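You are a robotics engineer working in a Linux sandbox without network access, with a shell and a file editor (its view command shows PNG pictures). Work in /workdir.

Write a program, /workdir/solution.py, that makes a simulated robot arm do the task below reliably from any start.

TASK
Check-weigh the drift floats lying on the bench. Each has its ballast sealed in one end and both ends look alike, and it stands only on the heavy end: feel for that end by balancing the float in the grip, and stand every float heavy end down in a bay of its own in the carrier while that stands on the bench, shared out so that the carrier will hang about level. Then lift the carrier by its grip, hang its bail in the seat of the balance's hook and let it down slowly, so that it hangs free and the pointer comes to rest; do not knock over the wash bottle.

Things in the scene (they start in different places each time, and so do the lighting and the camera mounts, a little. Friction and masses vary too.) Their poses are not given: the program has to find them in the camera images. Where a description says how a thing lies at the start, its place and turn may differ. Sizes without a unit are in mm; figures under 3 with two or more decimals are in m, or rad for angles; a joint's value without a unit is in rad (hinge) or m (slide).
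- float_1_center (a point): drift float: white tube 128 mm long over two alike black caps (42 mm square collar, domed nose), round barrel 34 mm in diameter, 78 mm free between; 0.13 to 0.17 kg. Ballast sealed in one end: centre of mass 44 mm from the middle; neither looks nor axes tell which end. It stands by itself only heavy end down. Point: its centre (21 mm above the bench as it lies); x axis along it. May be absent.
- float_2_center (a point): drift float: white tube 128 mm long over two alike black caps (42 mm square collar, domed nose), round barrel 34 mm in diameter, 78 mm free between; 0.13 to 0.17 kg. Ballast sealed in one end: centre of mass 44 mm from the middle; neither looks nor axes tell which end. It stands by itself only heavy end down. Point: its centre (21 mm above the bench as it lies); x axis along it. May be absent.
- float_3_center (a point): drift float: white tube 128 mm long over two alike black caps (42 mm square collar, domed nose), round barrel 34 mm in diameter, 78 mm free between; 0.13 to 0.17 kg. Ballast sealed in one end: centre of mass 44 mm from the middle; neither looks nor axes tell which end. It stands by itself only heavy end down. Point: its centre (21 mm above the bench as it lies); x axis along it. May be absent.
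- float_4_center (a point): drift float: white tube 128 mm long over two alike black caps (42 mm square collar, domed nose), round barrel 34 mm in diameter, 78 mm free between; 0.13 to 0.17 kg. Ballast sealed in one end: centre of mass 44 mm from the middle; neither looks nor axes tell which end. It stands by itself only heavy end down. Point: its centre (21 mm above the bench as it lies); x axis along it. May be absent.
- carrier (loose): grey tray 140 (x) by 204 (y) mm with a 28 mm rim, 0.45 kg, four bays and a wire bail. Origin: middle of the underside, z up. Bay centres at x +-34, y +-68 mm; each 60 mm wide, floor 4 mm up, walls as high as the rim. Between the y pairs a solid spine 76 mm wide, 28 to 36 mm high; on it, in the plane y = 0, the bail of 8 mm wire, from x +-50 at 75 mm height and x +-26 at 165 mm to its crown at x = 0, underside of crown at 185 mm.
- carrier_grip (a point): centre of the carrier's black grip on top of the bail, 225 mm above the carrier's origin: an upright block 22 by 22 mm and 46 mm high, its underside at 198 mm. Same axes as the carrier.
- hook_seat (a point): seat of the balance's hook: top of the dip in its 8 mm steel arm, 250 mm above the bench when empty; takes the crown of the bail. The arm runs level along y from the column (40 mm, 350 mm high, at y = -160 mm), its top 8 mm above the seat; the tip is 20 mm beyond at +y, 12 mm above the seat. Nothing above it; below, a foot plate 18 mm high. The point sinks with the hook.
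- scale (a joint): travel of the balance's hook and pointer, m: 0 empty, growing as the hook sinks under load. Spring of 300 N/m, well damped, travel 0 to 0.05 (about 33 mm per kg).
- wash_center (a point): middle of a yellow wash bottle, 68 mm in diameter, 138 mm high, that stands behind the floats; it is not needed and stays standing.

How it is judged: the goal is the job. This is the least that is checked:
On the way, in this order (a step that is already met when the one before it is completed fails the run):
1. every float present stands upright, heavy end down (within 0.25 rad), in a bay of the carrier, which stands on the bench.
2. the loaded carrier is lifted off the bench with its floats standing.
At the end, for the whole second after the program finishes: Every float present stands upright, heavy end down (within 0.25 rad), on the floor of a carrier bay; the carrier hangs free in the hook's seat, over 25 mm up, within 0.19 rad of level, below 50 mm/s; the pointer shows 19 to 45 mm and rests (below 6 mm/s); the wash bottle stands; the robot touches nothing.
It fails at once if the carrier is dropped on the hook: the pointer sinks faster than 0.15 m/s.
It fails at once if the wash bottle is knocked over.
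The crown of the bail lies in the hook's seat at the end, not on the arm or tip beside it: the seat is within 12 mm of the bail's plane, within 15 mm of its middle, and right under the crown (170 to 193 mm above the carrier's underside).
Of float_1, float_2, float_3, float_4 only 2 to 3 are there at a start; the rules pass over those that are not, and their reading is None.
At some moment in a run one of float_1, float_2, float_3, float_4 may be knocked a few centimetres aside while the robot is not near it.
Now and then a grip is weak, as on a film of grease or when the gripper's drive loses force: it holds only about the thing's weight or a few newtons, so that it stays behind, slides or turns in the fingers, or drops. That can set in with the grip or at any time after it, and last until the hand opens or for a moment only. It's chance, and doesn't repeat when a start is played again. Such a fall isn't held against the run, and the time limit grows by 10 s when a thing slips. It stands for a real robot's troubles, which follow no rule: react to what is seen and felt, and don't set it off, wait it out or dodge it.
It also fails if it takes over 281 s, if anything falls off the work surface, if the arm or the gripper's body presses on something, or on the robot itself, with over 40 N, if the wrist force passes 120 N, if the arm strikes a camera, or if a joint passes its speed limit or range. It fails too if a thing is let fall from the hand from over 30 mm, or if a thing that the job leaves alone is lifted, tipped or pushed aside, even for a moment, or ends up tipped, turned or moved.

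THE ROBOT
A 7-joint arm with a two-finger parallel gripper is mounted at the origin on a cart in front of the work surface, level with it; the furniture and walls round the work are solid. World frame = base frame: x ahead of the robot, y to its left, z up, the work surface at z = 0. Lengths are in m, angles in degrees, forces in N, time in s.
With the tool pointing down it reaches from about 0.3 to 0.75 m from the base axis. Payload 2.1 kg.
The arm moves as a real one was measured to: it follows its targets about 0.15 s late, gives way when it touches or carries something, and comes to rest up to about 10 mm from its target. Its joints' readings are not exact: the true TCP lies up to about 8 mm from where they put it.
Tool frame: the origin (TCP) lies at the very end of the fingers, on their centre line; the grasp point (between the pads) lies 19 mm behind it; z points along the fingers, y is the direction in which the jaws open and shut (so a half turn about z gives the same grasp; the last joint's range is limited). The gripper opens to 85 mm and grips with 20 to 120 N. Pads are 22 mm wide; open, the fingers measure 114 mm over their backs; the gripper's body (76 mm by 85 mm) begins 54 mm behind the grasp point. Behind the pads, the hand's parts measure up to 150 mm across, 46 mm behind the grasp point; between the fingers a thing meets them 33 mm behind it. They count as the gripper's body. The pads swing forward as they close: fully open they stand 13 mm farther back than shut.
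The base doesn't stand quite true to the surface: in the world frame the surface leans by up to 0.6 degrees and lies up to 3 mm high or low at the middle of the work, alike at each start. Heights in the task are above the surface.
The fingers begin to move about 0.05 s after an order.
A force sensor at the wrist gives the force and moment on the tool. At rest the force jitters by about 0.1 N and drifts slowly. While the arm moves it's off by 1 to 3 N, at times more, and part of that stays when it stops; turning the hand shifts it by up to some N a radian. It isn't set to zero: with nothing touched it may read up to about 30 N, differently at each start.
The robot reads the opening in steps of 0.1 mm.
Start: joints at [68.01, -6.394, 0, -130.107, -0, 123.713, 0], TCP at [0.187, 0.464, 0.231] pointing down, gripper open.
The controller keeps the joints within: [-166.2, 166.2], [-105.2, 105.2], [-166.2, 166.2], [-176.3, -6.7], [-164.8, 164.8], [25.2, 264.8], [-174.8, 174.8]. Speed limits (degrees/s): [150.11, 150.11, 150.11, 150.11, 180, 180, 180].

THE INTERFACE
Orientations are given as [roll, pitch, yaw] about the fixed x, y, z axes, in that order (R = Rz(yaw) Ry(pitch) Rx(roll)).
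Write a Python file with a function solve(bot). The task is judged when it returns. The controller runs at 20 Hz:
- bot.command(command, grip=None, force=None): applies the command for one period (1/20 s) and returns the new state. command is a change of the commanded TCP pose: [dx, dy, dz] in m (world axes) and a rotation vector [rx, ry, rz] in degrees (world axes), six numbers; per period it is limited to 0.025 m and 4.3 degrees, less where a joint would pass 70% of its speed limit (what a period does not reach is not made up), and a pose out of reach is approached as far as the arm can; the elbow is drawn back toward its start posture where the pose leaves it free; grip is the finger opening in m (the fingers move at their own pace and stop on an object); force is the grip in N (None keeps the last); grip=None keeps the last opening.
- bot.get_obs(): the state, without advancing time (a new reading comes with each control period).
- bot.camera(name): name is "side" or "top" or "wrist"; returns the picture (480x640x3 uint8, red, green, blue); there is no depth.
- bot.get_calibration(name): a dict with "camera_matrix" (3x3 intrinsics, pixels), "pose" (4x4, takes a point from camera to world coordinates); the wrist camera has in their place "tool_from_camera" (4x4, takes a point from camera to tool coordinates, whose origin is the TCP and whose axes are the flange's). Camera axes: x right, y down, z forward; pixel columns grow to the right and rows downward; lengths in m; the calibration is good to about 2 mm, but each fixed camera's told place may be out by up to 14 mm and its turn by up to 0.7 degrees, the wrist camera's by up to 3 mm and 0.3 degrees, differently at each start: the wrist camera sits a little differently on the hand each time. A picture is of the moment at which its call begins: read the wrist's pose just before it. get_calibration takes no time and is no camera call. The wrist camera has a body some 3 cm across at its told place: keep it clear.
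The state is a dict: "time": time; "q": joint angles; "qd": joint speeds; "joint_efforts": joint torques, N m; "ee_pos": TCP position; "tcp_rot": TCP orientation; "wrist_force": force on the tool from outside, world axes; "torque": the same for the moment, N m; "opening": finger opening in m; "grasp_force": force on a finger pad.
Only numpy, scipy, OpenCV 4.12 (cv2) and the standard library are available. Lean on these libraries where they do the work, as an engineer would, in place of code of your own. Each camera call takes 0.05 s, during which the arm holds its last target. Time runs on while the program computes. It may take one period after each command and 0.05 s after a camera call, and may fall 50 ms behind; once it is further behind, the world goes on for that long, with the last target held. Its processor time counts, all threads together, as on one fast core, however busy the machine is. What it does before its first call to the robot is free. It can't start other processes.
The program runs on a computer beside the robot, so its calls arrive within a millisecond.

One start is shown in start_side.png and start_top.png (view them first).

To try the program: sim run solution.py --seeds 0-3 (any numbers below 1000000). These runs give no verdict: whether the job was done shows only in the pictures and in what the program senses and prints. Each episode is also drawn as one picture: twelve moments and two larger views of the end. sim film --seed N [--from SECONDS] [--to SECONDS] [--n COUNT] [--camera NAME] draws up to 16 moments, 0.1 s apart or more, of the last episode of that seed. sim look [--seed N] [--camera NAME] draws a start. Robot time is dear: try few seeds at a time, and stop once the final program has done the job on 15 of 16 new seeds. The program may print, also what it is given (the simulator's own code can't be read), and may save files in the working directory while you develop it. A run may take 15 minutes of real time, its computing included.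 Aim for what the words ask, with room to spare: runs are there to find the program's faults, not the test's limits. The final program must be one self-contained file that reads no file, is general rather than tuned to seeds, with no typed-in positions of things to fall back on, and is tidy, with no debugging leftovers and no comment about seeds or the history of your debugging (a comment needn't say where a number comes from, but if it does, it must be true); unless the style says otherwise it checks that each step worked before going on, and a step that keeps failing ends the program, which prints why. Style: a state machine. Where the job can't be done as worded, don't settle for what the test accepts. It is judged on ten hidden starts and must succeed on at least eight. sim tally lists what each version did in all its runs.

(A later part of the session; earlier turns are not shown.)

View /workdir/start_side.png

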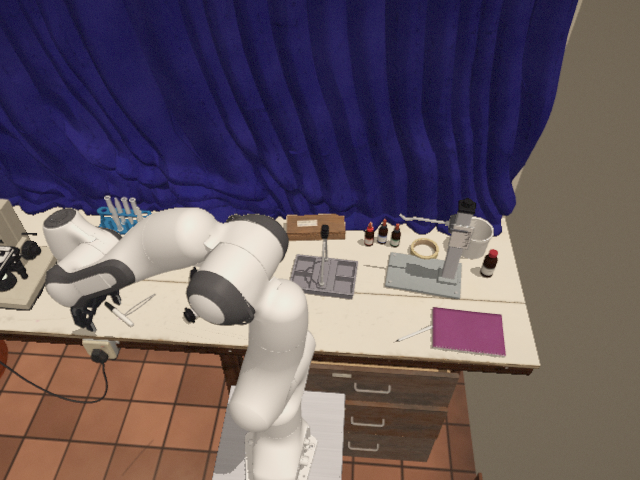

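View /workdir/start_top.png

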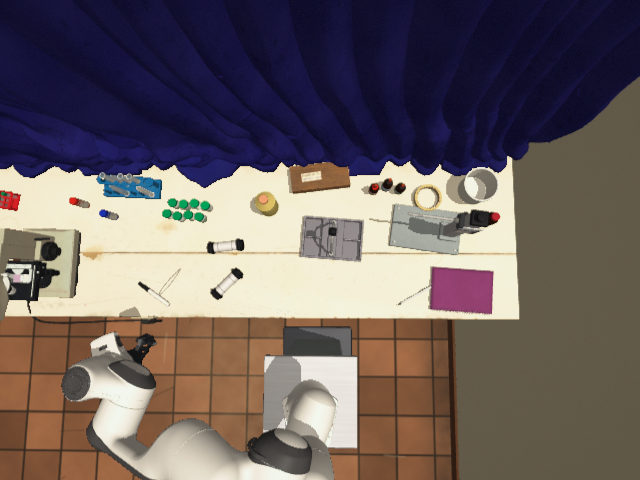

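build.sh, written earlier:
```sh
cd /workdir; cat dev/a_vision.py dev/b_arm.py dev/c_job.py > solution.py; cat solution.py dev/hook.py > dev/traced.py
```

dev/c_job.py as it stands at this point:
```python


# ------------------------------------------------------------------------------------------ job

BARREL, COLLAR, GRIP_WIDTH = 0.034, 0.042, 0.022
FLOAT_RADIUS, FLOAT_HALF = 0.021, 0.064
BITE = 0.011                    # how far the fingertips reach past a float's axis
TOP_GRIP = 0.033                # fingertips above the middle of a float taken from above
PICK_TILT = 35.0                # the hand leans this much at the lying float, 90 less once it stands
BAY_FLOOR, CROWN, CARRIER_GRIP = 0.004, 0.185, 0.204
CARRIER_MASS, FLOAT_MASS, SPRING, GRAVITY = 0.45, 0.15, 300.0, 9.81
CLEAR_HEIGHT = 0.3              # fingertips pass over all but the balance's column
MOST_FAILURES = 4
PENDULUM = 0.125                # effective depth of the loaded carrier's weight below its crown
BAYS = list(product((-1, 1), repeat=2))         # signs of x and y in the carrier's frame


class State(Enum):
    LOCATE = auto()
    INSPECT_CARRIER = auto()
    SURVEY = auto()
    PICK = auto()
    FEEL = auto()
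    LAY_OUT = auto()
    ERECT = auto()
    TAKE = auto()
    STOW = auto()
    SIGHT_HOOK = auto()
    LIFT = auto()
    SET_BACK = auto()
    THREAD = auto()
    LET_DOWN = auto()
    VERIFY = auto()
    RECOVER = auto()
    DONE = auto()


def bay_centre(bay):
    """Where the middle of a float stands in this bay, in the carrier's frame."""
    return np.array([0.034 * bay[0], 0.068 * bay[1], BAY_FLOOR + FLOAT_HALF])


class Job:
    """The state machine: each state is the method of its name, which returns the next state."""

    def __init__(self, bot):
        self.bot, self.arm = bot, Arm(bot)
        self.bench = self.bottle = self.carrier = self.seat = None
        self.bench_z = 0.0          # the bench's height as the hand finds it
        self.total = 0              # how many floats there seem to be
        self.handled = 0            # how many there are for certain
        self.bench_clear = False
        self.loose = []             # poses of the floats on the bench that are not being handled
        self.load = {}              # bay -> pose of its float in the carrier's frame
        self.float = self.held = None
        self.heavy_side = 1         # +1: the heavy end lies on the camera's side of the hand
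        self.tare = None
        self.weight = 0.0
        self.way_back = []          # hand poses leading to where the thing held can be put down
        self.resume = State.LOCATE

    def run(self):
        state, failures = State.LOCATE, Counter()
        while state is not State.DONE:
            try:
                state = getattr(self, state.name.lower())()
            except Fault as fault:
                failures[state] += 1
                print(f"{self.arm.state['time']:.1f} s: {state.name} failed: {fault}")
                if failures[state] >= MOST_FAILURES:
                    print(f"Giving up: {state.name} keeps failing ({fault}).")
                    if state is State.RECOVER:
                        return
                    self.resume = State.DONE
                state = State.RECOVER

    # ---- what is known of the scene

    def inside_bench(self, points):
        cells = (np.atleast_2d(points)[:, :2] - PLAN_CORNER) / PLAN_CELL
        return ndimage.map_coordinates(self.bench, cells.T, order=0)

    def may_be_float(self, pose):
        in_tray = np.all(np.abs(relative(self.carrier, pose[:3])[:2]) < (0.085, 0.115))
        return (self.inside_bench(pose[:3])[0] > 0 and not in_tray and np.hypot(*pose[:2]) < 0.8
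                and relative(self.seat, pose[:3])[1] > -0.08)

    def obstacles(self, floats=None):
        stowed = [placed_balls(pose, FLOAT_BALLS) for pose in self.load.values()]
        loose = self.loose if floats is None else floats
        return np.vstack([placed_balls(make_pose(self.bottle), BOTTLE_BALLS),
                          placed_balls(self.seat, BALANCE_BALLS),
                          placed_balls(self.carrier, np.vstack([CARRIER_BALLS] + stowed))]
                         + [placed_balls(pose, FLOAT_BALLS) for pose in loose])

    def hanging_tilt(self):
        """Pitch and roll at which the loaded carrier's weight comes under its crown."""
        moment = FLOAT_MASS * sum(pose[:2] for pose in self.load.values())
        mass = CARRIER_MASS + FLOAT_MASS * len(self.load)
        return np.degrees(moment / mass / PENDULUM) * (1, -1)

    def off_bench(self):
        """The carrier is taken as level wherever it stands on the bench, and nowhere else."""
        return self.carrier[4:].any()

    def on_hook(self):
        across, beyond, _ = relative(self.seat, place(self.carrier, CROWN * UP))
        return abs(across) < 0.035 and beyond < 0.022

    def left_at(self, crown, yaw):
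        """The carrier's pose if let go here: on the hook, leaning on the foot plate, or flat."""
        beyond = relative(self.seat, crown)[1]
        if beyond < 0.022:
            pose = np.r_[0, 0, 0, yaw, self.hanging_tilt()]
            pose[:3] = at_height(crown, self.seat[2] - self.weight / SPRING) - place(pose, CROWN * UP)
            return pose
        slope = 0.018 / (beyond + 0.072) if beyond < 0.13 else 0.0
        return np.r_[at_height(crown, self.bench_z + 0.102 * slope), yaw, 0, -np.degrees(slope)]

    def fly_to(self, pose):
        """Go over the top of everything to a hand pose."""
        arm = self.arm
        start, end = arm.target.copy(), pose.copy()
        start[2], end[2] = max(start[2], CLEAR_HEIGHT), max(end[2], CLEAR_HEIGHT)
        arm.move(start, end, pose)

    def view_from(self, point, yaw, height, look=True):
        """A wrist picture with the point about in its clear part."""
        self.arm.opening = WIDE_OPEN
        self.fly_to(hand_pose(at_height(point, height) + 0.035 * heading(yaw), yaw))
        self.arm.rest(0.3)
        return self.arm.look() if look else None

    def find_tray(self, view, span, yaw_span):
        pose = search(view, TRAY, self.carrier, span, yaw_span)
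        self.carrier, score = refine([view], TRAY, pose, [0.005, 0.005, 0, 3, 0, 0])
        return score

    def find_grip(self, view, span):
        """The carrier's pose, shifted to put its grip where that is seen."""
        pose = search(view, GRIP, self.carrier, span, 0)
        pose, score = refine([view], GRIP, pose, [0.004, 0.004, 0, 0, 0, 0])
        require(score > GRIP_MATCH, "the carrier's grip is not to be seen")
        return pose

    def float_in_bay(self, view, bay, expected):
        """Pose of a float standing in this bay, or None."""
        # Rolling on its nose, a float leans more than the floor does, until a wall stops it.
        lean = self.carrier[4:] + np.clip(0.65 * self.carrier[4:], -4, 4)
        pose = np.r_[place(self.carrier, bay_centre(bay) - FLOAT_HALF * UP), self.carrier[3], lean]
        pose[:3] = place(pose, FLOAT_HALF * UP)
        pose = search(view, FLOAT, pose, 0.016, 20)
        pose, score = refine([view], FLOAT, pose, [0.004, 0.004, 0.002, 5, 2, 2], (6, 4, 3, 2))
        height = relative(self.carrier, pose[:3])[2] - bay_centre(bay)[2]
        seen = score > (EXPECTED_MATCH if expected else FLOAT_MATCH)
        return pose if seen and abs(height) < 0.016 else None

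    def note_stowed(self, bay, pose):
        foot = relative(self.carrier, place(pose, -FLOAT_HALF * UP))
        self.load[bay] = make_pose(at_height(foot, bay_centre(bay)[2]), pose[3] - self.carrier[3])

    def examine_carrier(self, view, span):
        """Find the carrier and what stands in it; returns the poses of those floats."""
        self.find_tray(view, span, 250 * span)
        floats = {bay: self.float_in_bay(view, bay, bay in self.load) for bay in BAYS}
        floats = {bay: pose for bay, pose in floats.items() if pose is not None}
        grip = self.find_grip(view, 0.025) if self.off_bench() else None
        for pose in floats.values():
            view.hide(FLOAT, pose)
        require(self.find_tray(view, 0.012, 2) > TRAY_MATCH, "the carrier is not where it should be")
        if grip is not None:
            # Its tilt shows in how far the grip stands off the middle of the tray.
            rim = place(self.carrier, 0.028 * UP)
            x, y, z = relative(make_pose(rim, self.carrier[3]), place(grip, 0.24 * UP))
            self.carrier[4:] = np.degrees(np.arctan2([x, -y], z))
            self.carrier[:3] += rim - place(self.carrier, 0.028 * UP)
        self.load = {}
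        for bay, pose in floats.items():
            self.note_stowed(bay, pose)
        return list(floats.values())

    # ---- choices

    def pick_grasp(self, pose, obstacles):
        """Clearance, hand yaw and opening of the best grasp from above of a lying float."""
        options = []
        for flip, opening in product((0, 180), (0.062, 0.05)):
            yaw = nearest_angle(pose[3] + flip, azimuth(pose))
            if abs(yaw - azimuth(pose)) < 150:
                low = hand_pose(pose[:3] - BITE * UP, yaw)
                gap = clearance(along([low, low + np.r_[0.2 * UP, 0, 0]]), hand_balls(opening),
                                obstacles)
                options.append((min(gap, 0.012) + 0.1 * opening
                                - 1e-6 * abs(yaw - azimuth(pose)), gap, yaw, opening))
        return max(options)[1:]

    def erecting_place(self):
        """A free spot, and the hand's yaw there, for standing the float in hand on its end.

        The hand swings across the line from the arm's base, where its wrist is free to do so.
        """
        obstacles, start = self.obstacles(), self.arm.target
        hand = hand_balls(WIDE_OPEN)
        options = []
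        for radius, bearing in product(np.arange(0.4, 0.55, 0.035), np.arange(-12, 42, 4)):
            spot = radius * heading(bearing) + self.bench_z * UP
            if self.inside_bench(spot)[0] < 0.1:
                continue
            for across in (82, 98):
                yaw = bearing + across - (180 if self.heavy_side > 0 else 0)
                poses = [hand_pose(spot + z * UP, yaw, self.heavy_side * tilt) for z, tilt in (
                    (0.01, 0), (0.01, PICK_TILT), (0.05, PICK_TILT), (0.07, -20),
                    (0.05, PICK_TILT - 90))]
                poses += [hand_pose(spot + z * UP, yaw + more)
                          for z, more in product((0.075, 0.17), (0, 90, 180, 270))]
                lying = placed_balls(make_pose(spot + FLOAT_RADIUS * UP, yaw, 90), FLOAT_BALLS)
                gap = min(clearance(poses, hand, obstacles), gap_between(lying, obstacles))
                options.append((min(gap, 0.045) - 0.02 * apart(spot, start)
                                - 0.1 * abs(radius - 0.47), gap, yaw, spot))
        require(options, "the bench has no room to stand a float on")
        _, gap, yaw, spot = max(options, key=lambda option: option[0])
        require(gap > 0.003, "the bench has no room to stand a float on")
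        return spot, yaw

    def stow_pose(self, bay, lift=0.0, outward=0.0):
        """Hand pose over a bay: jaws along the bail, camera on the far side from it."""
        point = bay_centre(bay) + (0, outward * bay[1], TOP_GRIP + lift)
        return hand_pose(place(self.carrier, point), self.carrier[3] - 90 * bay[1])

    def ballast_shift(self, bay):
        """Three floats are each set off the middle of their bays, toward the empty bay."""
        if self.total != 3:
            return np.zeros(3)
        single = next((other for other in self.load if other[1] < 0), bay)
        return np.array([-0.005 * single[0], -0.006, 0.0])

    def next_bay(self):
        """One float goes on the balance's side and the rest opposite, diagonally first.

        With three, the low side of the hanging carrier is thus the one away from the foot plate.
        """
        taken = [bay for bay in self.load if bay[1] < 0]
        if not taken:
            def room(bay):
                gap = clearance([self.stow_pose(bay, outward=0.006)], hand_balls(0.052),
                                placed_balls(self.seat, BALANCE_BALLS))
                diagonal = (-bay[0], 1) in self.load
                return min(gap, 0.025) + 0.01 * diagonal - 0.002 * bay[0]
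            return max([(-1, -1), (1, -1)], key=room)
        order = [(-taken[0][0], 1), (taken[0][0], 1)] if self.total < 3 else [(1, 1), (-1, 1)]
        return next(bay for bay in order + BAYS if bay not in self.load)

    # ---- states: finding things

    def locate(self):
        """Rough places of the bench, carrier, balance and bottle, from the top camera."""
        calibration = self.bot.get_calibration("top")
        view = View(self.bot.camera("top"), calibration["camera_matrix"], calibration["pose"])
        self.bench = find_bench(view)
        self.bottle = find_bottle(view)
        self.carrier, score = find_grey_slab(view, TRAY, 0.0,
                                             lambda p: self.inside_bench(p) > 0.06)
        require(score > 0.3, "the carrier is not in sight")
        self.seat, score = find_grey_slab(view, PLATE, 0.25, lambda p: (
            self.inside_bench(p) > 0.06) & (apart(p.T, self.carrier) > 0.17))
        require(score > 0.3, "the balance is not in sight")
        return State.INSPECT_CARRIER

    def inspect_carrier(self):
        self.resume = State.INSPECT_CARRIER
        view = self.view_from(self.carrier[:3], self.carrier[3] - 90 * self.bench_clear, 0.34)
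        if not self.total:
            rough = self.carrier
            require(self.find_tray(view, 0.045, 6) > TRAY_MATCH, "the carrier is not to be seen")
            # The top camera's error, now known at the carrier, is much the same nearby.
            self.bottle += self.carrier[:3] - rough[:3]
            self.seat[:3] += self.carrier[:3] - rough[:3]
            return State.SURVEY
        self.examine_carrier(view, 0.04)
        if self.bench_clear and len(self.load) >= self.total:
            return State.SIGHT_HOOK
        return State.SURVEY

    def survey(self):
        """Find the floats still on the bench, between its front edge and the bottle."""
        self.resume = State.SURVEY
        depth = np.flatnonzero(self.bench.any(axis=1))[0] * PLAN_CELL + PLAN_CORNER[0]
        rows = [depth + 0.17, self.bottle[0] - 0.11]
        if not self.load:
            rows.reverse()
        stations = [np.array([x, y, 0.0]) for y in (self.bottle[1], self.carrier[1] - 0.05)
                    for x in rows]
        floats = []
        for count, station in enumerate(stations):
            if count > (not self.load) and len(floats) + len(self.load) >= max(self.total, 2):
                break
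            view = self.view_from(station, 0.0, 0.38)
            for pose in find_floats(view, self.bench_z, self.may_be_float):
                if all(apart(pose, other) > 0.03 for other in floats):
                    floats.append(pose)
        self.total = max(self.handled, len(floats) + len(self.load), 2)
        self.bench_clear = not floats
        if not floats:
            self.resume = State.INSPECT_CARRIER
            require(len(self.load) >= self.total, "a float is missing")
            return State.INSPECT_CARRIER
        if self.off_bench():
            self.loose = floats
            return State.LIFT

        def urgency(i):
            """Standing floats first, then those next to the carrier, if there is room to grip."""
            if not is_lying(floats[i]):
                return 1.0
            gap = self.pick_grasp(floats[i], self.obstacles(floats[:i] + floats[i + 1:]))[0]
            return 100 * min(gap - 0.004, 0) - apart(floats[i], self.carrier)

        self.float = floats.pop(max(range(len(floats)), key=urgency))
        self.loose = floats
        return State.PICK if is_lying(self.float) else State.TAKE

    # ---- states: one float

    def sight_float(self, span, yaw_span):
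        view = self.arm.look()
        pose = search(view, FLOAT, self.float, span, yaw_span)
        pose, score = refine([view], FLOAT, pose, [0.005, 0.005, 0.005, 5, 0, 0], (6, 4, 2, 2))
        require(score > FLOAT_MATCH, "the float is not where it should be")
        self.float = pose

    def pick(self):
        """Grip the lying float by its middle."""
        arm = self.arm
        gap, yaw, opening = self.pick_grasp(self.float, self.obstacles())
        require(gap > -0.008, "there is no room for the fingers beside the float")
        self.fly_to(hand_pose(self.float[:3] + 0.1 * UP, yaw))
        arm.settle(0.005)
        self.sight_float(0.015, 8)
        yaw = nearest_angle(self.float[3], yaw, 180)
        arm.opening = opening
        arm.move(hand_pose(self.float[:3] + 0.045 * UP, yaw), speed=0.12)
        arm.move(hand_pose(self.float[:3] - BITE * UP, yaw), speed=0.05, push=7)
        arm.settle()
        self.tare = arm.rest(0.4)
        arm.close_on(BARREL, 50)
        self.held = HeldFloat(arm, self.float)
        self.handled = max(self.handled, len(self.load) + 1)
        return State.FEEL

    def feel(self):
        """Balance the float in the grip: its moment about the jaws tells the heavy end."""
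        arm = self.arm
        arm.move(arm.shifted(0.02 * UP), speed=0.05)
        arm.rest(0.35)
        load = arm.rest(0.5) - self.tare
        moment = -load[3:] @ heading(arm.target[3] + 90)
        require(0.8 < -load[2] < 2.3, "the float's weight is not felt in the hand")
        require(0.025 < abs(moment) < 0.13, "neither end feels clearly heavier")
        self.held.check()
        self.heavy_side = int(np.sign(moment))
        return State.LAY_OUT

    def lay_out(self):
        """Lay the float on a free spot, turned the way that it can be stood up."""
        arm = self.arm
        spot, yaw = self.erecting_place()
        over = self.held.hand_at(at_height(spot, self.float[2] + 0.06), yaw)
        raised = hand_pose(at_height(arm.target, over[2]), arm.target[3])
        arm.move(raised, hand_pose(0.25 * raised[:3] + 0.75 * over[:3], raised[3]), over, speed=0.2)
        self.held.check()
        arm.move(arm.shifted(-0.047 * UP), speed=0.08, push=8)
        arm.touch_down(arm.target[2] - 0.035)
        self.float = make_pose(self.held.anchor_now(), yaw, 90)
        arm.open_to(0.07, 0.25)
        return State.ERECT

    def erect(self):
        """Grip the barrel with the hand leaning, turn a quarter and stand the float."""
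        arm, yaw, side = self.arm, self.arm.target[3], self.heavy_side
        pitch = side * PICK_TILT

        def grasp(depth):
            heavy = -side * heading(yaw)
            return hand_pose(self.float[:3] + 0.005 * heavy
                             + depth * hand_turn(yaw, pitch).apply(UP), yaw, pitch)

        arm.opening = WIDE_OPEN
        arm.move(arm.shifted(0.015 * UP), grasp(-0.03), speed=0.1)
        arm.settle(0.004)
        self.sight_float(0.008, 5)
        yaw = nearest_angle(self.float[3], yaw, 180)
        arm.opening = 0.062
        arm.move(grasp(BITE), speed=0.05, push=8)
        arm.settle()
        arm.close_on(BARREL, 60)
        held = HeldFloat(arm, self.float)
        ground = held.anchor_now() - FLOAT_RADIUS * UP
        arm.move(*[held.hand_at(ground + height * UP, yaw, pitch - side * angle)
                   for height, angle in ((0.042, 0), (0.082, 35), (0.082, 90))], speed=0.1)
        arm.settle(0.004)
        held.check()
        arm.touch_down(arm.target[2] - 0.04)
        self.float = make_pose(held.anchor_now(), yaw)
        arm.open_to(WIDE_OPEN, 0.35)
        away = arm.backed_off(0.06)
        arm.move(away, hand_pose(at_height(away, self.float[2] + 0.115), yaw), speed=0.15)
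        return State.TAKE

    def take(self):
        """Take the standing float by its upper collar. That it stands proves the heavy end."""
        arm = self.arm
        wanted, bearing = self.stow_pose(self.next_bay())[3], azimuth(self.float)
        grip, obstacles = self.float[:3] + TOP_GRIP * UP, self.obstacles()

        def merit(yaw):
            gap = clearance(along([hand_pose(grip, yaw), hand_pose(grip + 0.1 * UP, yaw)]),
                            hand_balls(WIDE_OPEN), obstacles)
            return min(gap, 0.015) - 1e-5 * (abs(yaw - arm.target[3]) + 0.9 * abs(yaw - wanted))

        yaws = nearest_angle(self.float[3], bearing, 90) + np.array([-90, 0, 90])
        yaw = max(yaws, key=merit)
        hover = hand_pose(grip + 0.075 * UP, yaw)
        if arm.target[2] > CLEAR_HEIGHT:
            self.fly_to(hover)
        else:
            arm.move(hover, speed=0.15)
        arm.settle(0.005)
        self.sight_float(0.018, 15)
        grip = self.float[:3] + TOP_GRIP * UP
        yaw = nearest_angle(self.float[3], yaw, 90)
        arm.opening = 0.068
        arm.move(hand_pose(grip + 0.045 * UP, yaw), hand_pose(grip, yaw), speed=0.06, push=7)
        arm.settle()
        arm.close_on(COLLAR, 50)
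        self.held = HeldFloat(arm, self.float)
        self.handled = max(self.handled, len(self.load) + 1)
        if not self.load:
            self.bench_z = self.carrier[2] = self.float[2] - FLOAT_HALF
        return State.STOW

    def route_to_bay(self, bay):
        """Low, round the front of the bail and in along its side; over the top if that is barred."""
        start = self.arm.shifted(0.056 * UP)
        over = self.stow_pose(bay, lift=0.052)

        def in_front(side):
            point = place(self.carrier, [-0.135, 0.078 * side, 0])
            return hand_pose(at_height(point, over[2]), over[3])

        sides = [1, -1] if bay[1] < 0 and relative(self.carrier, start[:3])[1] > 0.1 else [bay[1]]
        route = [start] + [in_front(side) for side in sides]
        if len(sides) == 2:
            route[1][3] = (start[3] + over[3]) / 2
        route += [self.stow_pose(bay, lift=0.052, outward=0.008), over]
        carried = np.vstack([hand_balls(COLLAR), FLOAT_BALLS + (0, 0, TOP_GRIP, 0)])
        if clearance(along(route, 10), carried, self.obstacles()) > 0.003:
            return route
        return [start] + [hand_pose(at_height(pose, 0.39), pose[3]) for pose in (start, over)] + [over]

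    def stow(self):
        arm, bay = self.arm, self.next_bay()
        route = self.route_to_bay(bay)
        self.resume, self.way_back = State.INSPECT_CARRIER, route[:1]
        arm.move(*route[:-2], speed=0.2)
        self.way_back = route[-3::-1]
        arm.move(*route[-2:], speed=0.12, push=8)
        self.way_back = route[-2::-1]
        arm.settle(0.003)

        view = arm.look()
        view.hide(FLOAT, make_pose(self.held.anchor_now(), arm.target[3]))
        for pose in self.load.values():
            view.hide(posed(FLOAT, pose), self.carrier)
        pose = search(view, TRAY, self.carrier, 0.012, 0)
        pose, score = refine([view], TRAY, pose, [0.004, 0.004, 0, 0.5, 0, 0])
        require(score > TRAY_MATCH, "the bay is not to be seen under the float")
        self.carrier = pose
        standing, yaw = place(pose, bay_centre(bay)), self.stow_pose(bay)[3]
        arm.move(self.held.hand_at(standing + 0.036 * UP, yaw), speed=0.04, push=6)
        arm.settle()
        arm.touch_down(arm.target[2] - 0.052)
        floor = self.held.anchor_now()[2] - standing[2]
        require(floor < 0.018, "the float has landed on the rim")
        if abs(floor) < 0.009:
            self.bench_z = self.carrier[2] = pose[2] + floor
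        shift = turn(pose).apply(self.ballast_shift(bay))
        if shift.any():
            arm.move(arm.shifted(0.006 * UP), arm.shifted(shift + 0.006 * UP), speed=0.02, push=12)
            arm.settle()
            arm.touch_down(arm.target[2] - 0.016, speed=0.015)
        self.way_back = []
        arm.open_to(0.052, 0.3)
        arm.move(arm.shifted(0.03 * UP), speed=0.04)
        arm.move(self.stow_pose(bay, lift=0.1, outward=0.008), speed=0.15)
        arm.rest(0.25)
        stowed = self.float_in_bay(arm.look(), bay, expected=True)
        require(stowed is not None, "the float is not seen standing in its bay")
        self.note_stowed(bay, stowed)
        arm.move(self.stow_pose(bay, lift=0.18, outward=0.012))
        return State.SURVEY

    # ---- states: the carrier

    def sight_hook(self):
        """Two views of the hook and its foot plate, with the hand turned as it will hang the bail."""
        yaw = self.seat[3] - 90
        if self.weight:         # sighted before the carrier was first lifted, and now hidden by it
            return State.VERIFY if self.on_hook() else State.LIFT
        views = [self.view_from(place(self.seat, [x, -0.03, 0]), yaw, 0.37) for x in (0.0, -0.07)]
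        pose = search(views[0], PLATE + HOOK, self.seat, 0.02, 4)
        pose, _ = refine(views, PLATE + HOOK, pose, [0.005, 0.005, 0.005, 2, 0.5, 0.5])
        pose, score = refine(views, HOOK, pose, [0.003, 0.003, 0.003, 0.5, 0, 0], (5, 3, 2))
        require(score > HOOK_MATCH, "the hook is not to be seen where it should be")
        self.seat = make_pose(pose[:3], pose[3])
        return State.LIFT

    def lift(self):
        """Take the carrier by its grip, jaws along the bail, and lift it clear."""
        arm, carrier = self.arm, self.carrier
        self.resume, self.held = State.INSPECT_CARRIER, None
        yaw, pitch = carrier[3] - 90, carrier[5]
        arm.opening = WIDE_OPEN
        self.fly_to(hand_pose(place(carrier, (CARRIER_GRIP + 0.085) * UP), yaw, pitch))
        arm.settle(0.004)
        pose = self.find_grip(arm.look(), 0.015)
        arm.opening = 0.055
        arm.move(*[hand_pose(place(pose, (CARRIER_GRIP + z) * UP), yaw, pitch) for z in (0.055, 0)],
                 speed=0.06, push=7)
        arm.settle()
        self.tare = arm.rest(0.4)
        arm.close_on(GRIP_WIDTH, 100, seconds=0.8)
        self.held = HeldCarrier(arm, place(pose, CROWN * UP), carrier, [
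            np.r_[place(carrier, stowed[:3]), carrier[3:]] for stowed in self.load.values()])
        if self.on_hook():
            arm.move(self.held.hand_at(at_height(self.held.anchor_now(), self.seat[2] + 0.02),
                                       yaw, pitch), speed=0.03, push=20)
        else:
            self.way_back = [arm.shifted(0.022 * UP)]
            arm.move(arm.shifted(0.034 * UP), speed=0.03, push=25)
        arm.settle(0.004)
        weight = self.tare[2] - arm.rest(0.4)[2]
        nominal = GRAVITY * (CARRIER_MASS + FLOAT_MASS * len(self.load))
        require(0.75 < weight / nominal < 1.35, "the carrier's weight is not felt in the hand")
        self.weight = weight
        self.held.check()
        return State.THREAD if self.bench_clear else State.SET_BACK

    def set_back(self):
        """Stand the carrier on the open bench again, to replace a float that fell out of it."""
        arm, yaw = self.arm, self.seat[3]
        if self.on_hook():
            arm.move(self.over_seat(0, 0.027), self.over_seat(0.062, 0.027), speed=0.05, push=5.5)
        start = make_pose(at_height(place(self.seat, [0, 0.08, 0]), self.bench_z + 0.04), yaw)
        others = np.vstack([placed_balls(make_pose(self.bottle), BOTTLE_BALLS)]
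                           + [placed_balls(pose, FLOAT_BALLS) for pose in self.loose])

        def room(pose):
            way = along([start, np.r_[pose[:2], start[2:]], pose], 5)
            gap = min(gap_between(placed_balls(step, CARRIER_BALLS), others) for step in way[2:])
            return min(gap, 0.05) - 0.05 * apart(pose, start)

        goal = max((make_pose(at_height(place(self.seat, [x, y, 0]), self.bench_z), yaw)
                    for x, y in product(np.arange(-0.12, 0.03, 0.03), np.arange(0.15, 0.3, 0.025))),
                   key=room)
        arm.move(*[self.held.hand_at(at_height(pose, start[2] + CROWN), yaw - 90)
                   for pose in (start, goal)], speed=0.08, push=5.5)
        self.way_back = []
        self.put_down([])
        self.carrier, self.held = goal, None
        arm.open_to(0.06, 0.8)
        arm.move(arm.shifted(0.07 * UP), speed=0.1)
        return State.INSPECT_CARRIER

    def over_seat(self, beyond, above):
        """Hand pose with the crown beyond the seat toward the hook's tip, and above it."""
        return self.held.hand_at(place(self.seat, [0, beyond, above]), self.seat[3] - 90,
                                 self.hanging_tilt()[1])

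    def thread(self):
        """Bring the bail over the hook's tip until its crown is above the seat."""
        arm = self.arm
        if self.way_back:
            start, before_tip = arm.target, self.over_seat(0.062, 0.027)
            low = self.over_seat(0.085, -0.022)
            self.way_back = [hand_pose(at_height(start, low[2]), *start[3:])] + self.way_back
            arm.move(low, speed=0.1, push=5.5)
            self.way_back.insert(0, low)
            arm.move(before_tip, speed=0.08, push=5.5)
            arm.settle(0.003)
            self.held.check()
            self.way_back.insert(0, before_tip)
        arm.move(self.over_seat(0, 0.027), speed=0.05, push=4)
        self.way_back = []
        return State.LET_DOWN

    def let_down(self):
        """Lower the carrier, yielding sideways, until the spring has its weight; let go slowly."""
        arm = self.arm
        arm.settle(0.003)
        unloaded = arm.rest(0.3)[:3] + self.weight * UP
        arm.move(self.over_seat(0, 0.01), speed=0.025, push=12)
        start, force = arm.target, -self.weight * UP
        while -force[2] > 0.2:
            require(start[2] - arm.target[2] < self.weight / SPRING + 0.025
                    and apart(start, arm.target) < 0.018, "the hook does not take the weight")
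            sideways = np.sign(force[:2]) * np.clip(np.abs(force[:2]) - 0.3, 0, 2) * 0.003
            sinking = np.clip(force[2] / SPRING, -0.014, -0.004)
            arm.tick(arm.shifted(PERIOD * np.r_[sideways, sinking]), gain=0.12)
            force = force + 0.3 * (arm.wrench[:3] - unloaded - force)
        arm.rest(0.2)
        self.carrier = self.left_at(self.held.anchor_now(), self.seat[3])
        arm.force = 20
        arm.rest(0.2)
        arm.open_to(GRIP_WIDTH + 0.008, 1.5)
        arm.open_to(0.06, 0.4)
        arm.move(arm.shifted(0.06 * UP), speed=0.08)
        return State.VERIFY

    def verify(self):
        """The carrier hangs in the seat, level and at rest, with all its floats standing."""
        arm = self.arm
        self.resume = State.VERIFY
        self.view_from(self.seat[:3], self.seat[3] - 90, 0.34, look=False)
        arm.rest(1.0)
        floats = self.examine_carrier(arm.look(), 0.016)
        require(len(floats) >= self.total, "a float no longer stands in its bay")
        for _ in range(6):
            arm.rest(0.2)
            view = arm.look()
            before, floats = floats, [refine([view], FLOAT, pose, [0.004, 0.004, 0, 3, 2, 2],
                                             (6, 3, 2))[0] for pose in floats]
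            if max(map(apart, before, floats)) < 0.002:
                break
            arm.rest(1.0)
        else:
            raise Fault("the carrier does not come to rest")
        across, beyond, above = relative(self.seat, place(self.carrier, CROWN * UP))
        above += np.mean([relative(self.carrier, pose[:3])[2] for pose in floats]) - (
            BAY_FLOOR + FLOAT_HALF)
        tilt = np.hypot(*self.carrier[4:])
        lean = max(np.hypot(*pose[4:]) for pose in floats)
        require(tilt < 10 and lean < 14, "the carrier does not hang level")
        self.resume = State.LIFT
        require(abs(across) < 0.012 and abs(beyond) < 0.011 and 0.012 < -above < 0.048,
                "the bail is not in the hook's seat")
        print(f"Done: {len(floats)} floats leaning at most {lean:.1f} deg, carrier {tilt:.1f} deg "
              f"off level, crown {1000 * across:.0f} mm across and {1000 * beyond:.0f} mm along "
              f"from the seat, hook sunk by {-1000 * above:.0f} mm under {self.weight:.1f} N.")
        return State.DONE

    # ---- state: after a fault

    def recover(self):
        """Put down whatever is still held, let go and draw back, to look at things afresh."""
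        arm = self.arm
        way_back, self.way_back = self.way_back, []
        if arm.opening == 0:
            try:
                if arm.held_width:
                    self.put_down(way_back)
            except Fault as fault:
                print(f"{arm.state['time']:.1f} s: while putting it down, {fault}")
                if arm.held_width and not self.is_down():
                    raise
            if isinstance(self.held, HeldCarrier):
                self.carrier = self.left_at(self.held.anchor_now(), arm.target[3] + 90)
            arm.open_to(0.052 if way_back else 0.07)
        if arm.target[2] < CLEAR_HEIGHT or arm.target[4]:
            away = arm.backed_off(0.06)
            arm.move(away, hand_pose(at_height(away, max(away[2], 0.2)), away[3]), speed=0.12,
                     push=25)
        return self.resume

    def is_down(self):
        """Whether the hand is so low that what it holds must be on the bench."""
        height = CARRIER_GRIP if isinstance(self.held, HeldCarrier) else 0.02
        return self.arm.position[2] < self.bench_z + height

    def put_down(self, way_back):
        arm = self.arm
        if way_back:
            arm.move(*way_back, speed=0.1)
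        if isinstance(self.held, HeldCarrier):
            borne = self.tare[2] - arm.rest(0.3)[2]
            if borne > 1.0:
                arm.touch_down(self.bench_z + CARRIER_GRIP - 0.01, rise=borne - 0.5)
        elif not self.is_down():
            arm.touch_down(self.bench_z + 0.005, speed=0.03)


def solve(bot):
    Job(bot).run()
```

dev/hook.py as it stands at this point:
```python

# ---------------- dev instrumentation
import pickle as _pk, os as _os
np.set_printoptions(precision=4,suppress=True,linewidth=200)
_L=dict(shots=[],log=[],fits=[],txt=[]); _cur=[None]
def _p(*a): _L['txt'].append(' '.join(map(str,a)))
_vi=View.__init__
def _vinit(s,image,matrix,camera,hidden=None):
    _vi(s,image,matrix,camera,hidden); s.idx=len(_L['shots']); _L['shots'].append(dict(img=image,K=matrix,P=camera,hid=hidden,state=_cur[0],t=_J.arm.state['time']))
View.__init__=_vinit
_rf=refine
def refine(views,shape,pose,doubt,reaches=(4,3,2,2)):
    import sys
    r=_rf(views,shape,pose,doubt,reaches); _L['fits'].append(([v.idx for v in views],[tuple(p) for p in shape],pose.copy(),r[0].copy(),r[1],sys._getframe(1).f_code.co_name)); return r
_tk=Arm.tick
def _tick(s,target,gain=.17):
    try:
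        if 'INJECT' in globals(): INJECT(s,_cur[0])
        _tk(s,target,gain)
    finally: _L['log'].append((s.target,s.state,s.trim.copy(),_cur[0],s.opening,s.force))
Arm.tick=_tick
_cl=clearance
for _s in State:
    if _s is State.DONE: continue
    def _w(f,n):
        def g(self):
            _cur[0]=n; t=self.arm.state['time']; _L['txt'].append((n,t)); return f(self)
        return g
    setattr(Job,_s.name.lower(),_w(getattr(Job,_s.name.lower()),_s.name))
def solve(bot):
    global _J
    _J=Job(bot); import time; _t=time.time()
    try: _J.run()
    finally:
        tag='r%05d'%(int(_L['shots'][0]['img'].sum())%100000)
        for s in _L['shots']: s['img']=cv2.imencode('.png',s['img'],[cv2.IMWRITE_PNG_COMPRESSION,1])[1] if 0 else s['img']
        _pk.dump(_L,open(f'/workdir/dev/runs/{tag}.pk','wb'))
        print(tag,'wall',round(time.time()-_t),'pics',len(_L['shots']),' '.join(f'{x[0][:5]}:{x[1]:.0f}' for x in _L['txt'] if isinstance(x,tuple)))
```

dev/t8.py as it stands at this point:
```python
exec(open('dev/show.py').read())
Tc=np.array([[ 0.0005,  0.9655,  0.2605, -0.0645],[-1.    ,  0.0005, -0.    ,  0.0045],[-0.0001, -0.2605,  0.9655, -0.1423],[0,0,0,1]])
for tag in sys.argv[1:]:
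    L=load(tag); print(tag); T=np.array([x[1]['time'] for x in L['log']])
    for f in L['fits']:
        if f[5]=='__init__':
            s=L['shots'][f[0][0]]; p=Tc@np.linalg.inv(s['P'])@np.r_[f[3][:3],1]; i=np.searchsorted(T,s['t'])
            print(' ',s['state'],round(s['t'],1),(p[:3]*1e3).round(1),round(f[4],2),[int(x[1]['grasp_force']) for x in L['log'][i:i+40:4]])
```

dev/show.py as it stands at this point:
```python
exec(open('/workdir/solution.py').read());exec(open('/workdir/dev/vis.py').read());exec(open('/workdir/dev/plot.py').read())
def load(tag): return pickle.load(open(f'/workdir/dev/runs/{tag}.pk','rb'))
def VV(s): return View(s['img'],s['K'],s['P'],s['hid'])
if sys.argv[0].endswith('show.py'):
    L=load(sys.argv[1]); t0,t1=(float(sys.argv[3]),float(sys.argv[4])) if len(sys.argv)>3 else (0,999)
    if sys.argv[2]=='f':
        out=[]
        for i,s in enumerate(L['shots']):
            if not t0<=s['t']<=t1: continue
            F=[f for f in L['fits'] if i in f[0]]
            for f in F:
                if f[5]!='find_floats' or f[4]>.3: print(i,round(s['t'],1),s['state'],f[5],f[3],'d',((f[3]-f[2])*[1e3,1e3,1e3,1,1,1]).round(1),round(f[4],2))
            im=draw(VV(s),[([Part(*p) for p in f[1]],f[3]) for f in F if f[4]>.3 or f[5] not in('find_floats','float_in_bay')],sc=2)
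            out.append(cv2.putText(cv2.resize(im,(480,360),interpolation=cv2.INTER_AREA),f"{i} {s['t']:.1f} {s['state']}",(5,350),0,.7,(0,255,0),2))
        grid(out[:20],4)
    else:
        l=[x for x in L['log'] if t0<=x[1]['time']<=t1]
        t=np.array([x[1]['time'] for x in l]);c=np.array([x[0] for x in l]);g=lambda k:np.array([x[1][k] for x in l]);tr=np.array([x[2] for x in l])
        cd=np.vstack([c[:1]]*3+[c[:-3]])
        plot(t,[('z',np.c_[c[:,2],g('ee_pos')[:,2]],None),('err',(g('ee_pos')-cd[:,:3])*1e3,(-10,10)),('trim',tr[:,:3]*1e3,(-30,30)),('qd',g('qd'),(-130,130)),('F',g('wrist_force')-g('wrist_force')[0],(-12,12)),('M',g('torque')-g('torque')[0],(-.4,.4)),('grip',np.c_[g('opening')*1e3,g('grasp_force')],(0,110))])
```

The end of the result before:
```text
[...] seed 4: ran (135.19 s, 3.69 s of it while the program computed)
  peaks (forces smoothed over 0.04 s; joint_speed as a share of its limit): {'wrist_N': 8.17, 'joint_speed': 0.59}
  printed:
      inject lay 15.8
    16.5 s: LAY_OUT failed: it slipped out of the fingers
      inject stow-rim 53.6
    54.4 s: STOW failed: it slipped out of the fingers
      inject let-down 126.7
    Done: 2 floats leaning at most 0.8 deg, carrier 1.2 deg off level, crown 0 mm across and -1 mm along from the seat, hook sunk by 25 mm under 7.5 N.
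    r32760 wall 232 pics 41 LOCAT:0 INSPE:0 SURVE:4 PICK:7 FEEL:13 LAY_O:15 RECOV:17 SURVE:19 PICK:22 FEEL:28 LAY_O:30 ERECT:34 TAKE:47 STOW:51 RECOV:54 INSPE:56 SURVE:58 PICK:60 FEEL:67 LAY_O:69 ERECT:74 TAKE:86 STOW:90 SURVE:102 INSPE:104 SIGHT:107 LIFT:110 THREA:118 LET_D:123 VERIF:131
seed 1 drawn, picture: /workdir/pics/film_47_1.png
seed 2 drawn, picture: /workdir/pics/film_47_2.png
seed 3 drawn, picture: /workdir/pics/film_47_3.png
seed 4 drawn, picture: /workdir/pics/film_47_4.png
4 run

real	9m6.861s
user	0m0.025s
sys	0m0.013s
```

```bash
cd /workdir; rm dev/runs/r25630.pk; sim film --seed 1 --from 163 --to 300 --n 16 --camera wrist;  sim film --seed 1 --from 163 --to 300 --n 16 --camera top; ls -t pics | head -2
```

```text
picture: /workdir/pics/part_1_1.png
picture: /workdir/pics/part_2_1.png
part_2_1.png
part_1_1.png
```

View /workdir/pics/part_1_1.png

View /workdir/pics/part_2_1.png

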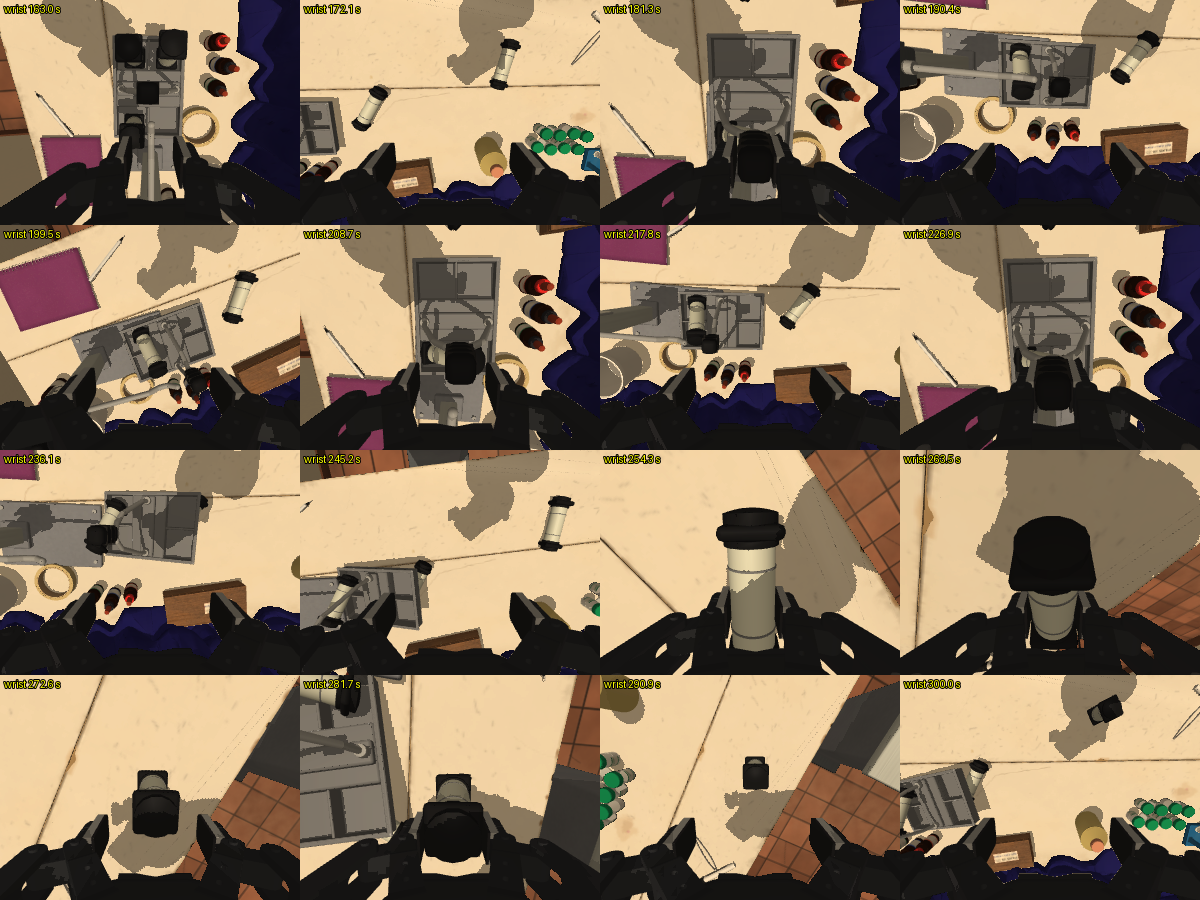

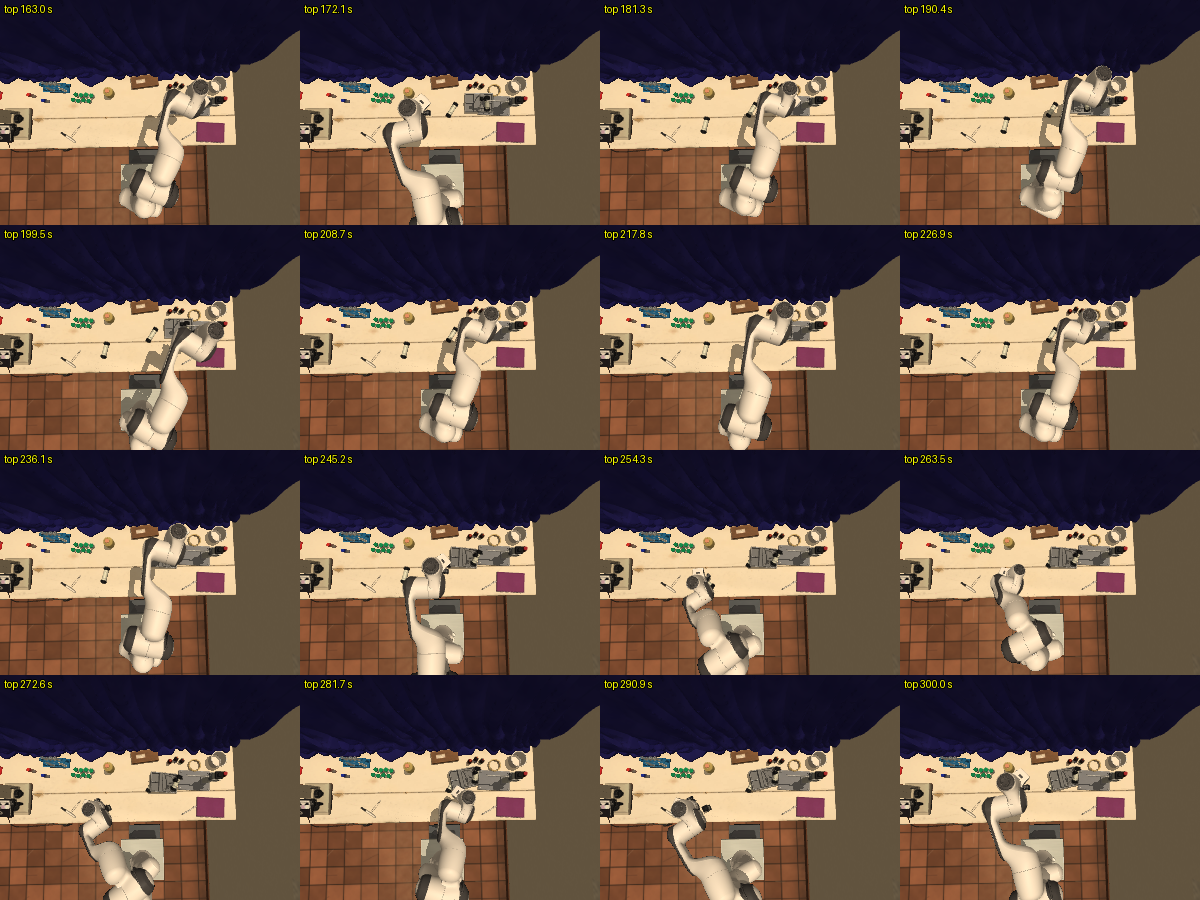

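```bash
cd /workdir; python3 - <<'E'
exec(open('dev/ed.py').read())
edit('dev/b_arm.py',
('''                    14, 20),
''','''                    14, 20),
    string_of_balls([(0, -92, 16), (0, 92, 16)], 14, 20),
'''))
edit('dev/c_job.py',
("                return min(gap, 0.025) + 0.01 * diagonal - 0.002 * bay[0]","                return min(gap, 0.025) + 0.01 * diagonal + 0.002 * bay[0] * (-1) ** self.total"),
('''        With three, the low side of the hanging carrier is thus the one away from the foot plate.
''','''        With three, the low side of the hanging carrier is thus the one away from the foot plate.
        The last float gets a front bay if it can, so that it crosses no other bay on its way.
'''),
('''        def room(pose):
            way = along(''','''        arm.move(*[self.held.hand_at(at_height(pose''','''        goals = [make_pose(at_height(place(self.seat, [x, y, 0]), self.bench_z), yaw)
                 for x, y in product(np.arange(-0.15, 0.03, 0.025), np.arange(0.15, 0.3, 0.025))]
        goals = [goal for goal in goals if all(
            gap_between(placed_balls(step, CARRIER_BALLS), others) > 0.004
            for step in along([start, np.r_[goal[:2], start[2:]], goal], 5)[1:])]
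        require(goals, "the bench has no room for the carrier")
        goal = max(goals, key=lambda goal: min(
            gap_between(placed_balls(goal, CARRIER_BALLS), others), 0.06) - 0.1 * apart(goal, start))
'''),
("self.bench_z + 0.04), yaw)","self.bench_z + 0.052), yaw)"),
)
edit('dev/hook.py',("s['img']=cv2.imencode('.png',s['img'],[cv2.IMWRITE_PNG_COMPRESSION,1])[1] if 0 else s['img']","s['img']=cv2.imencode('.jpg',s['img'],[cv2.IMWRITE_JPEG_QUALITY,98,cv2.IMWRITE_JPEG_SAMPLING_FACTOR,cv2.IMWRITE_JPEG_SAMPLING_FACTOR_444])[1]"))
edit('dev/show.py',("def VV(s): return View(s['img'],","def VV(s): return View(s['img'] if s['img'].ndim==3 else cv2.imdecode(s['img'],1),"))
E
sh dev/build.sh; time sim run dev/traced.py --seeds 8-15
```

```text
seed 8: ran (123.71 s, 2.76 s of it while the program computed)
  peaks (forces smoothed over 0.04 s; joint_speed as a share of its limit): {'wrist_N': 7.82, 'joint_speed': 0.59}
  printed:
    Done: 2 floats leaning at most 0.6 deg, carrier 1.0 deg off level, crown 1 mm across and -1 mm along from the seat, hook sunk by 34 mm under 7.5 N.
    r68605 wall 228 pics 37 LOCAT:0 INSPE:0 SURVE:4 PICK:8 FEEL:15 LAY_O:16 ERECT:20 TAKE:33 STOW:36 SURVE:48 PICK:51 FEEL:57 LAY_O:59 ERECT:63 TAKE:75 STOW:79 SURVE:91 INSPE:93 SIGHT:96 LIFT:98 THREA:106 LET_D:111 VERIF:120
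seed 9: ran (184.24 s, 3.29 s of it while the program computed)
  peaks (forces smoothed over 0.04 s; joint_speed as a share of its limit): {'wrist_N': 9.52, 'joint_speed': 0.53}
  printed:
    Done: 3 floats leaning at most 8.0 deg, carrier 6.3 deg off level, crown 1 mm across and -2 mm along from the seat, hook sunk by 29 mm under 8.9 N.
    r31194 wall 388 pics 54 LOCAT:0 INSPE:0 SURVE:4 PICK:7 FEEL:14 LAY_O:16 ERECT:20 TAKE:32 STOW:35 SURVE:51 PICK:54 FEEL:61 LAY_O:62 ERECT:67 TAKE:79 STOW:82 SURVE:98 PICK:100 FEEL:107 LAY_O:109 ERECT:115 TAKE:128 STOW:131 SURVE:145 INSPE:147 SIGHT:149 LIFT:152 THREA:160 LET_D:165 VERIF:174
seed 10: ran (128.02 s, 2.52 s of it while the program computed)
  peaks (forces smoothed over 0.04 s; joint_speed as a share of its limit): {'wrist_N': 8.21, 'joint_speed': 0.48}
  printed:
    Done: 2 floats leaning at most 3.2 deg, carrier 1.7 deg off level, crown 0 mm across and -1 mm along from the seat, hook sunk by 29 mm under 7.6 N.
    r81131 wall 208 pics 37 LOCAT:0 INSPE:0 SURVE:4 PICK:7 FEEL:14 LAY_O:16 ERECT:23 TAKE:35 STOW:38 SURVE:51 PICK:53 FEEL:60 LAY_O:62 ERECT:68 TAKE:80 STOW:83 SURVE:95 INSPE:97 SIGHT:99 LIFT:102 THREA:111 LET_D:115 VERIF:124
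seed 11: ran (176.17 s, 2.77 s of it while the program computed)
  peaks (forces smoothed over 0.04 s; joint_speed as a share of its limit): {'wrist_N': 9.63, 'joint_speed': 0.69}
  printed:
    Done: 3 floats leaning at most 9.3 deg, carrier 4.9 deg off level, crown 1 mm across and -1 mm along from the seat, hook sunk by 30 mm under 9.0 N.
    r82444 wall 352 pics 49 LOCAT:0 INSPE:0 SURVE:4 PICK:7 FEEL:13 LAY_O:15 ERECT:21 TAKE:33 STOW:36 SURVE:51 PICK:53 FEEL:59 LAY_O:61 ERECT:66 TAKE:78 STOW:82 SURVE:96 PICK:99 FEEL:105 LAY_O:107 ERECT:112 TAKE:124 STOW:128 SURVE:141 INSPE:143 SIGHT:146 LIFT:149 THREA:157 LET_D:163 VERIF:172
seed 12: ran (186.83 s, 3.53 s of it while the program computed)
  peaks (forces smoothed over 0.04 s; joint_speed as a share of its limit): {'wrist_N': 9.35, 'joint_speed': 0.56}
  printed:
    59.2 s: FEEL failed: the float has slid or turned in the fingers
    Done: 3 floats leaning at most 8.8 deg, carrier 4.7 deg off level, crown 2 mm across and -1 mm along from the seat, hook sunk by 33 mm under 9.0 N.
    r73497 wall 336 pics 53 LOCAT:0 INSPE:0 SURVE:4 PICK:7 FEEL:13 LAY_O:15 ERECT:19 TAKE:31 STOW:35 SURVE:48 PICK:50 FEEL:57 RECOV:59 SURVE:63 PICK:65 FEEL:72 LAY_O:73 ERECT:80 TAKE:92 STOW:95 SURVE:108 PICK:110 FEEL:117 LAY_O:119 ERECT:122 TAKE:134 STOW:138 SURVE:153 INSPE:155 SIGHT:157 LIFT:160 THREA:168 LET_D:174 VERIF:183
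seed 13: ran (126.15 s, 2.25 s of it while the program computed)
  peaks (forces smoothed over 0.04 s; joint_speed as a share of its limit): {'wrist_N': 8.19, 'joint_speed': 0.63}
  printed:
    Done: 2 floats leaning at most 1.7 deg, carrier 1.1 deg off level, crown 1 mm across and 0 mm along from the seat, hook sunk by 28 mm under 7.7 N.
    r20078 wall 196 pics 37 LOCAT:0 INSPE:0 SURVE:4 PICK:7 FEEL:14 LAY_O:15 ERECT:21 TAKE:33 STOW:36 SURVE:48 PICK:50 FEEL:57 LAY_O:59 ERECT:64 TAKE:77 STOW:80 SURVE:93 INSPE:95 SIGHT:97 LIFT:100 THREA:108 LET_D:113 VERIF:122
seed 14: ran (172.34 s, 2.44 s of it while the program computed)
  peaks (forces smoothed over 0.04 s; joint_speed as a share of its limit): {'wrist_N': 9.69, 'joint_speed': 0.58}
  printed:
    Done: 3 floats leaning at most 8.0 deg, carrier 4.2 deg off level, crown 0 mm across and -1 mm along from the seat, hook sunk by 34 mm under 9.2 N.
    r90107 wall 306 pics 49 LOCAT:0 INSPE:0 SURVE:4 PICK:7 FEEL:13 LAY_O:15 ERECT:20 TAKE:32 STOW:36 SURVE:50 PICK:52 FEEL:59 LAY_O:60 ERECT:64 TAKE:76 STOW:80 SURVE:94 PICK:96 FEEL:102 LAY_O:104 ERECT:108 TAKE:121 STOW:124 SURVE:137 INSPE:140 SIGHT:142 LIFT:145 THREA:153 LET_D:159 VERIF:168
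seed 15: ran (173.92 s, 2.17 s of it while the program computed)
  peaks (forces smoothed over 0.04 s; joint_speed as a share of its limit): {'wrist_N': 9.15, 'joint_speed': 0.62}
  printed:
    Done: 3 floats leaning at most 8.3 deg, carrier 4.0 deg off level, crown 1 mm across and -1 mm along from the seat, hook sunk by 30 mm under 8.7 N.
    r41474 wall 341 pics 49 LOCAT:0 INSPE:0 SURVE:3 PICK:7 FEEL:14 LAY_O:16 ERECT:20 TAKE:32 STOW:35 SURVE:48 PICK:51 FEEL:58 LAY_O:60 ERECT:66 TAKE:79 STOW:83 SURVE:96 PICK:98 FEEL:104 LAY_O:106 ERECT:111 TAKE:123 STOW:126 SURVE:140 INSPE:142 SIGHT:145 LIFT:148 THREA:156 LET_D:161 VERIF:170
seed 8 drawn, picture: /workdir/pics/film_55_8.png
seed 9 drawn, picture: /workdir/pics/film_55_9.png
seed 10 drawn, picture: /workdir/pics/film_55_10.png
seed 11 drawn, picture: /workdir/pics/film_55_11.png
seed 12 drawn, picture: /workdir/pics/film_55_12.png
seed 13 drawn, picture: /workdir/pics/film_55_13.png
seed 14 drawn, picture: /workdir/pics/film_55_14.png
seed 15 drawn, picture: /workdir/pics/film_55_15.png
8 run

real	12m45.903s
user	0m0.022s
sys	0m0.009s
```

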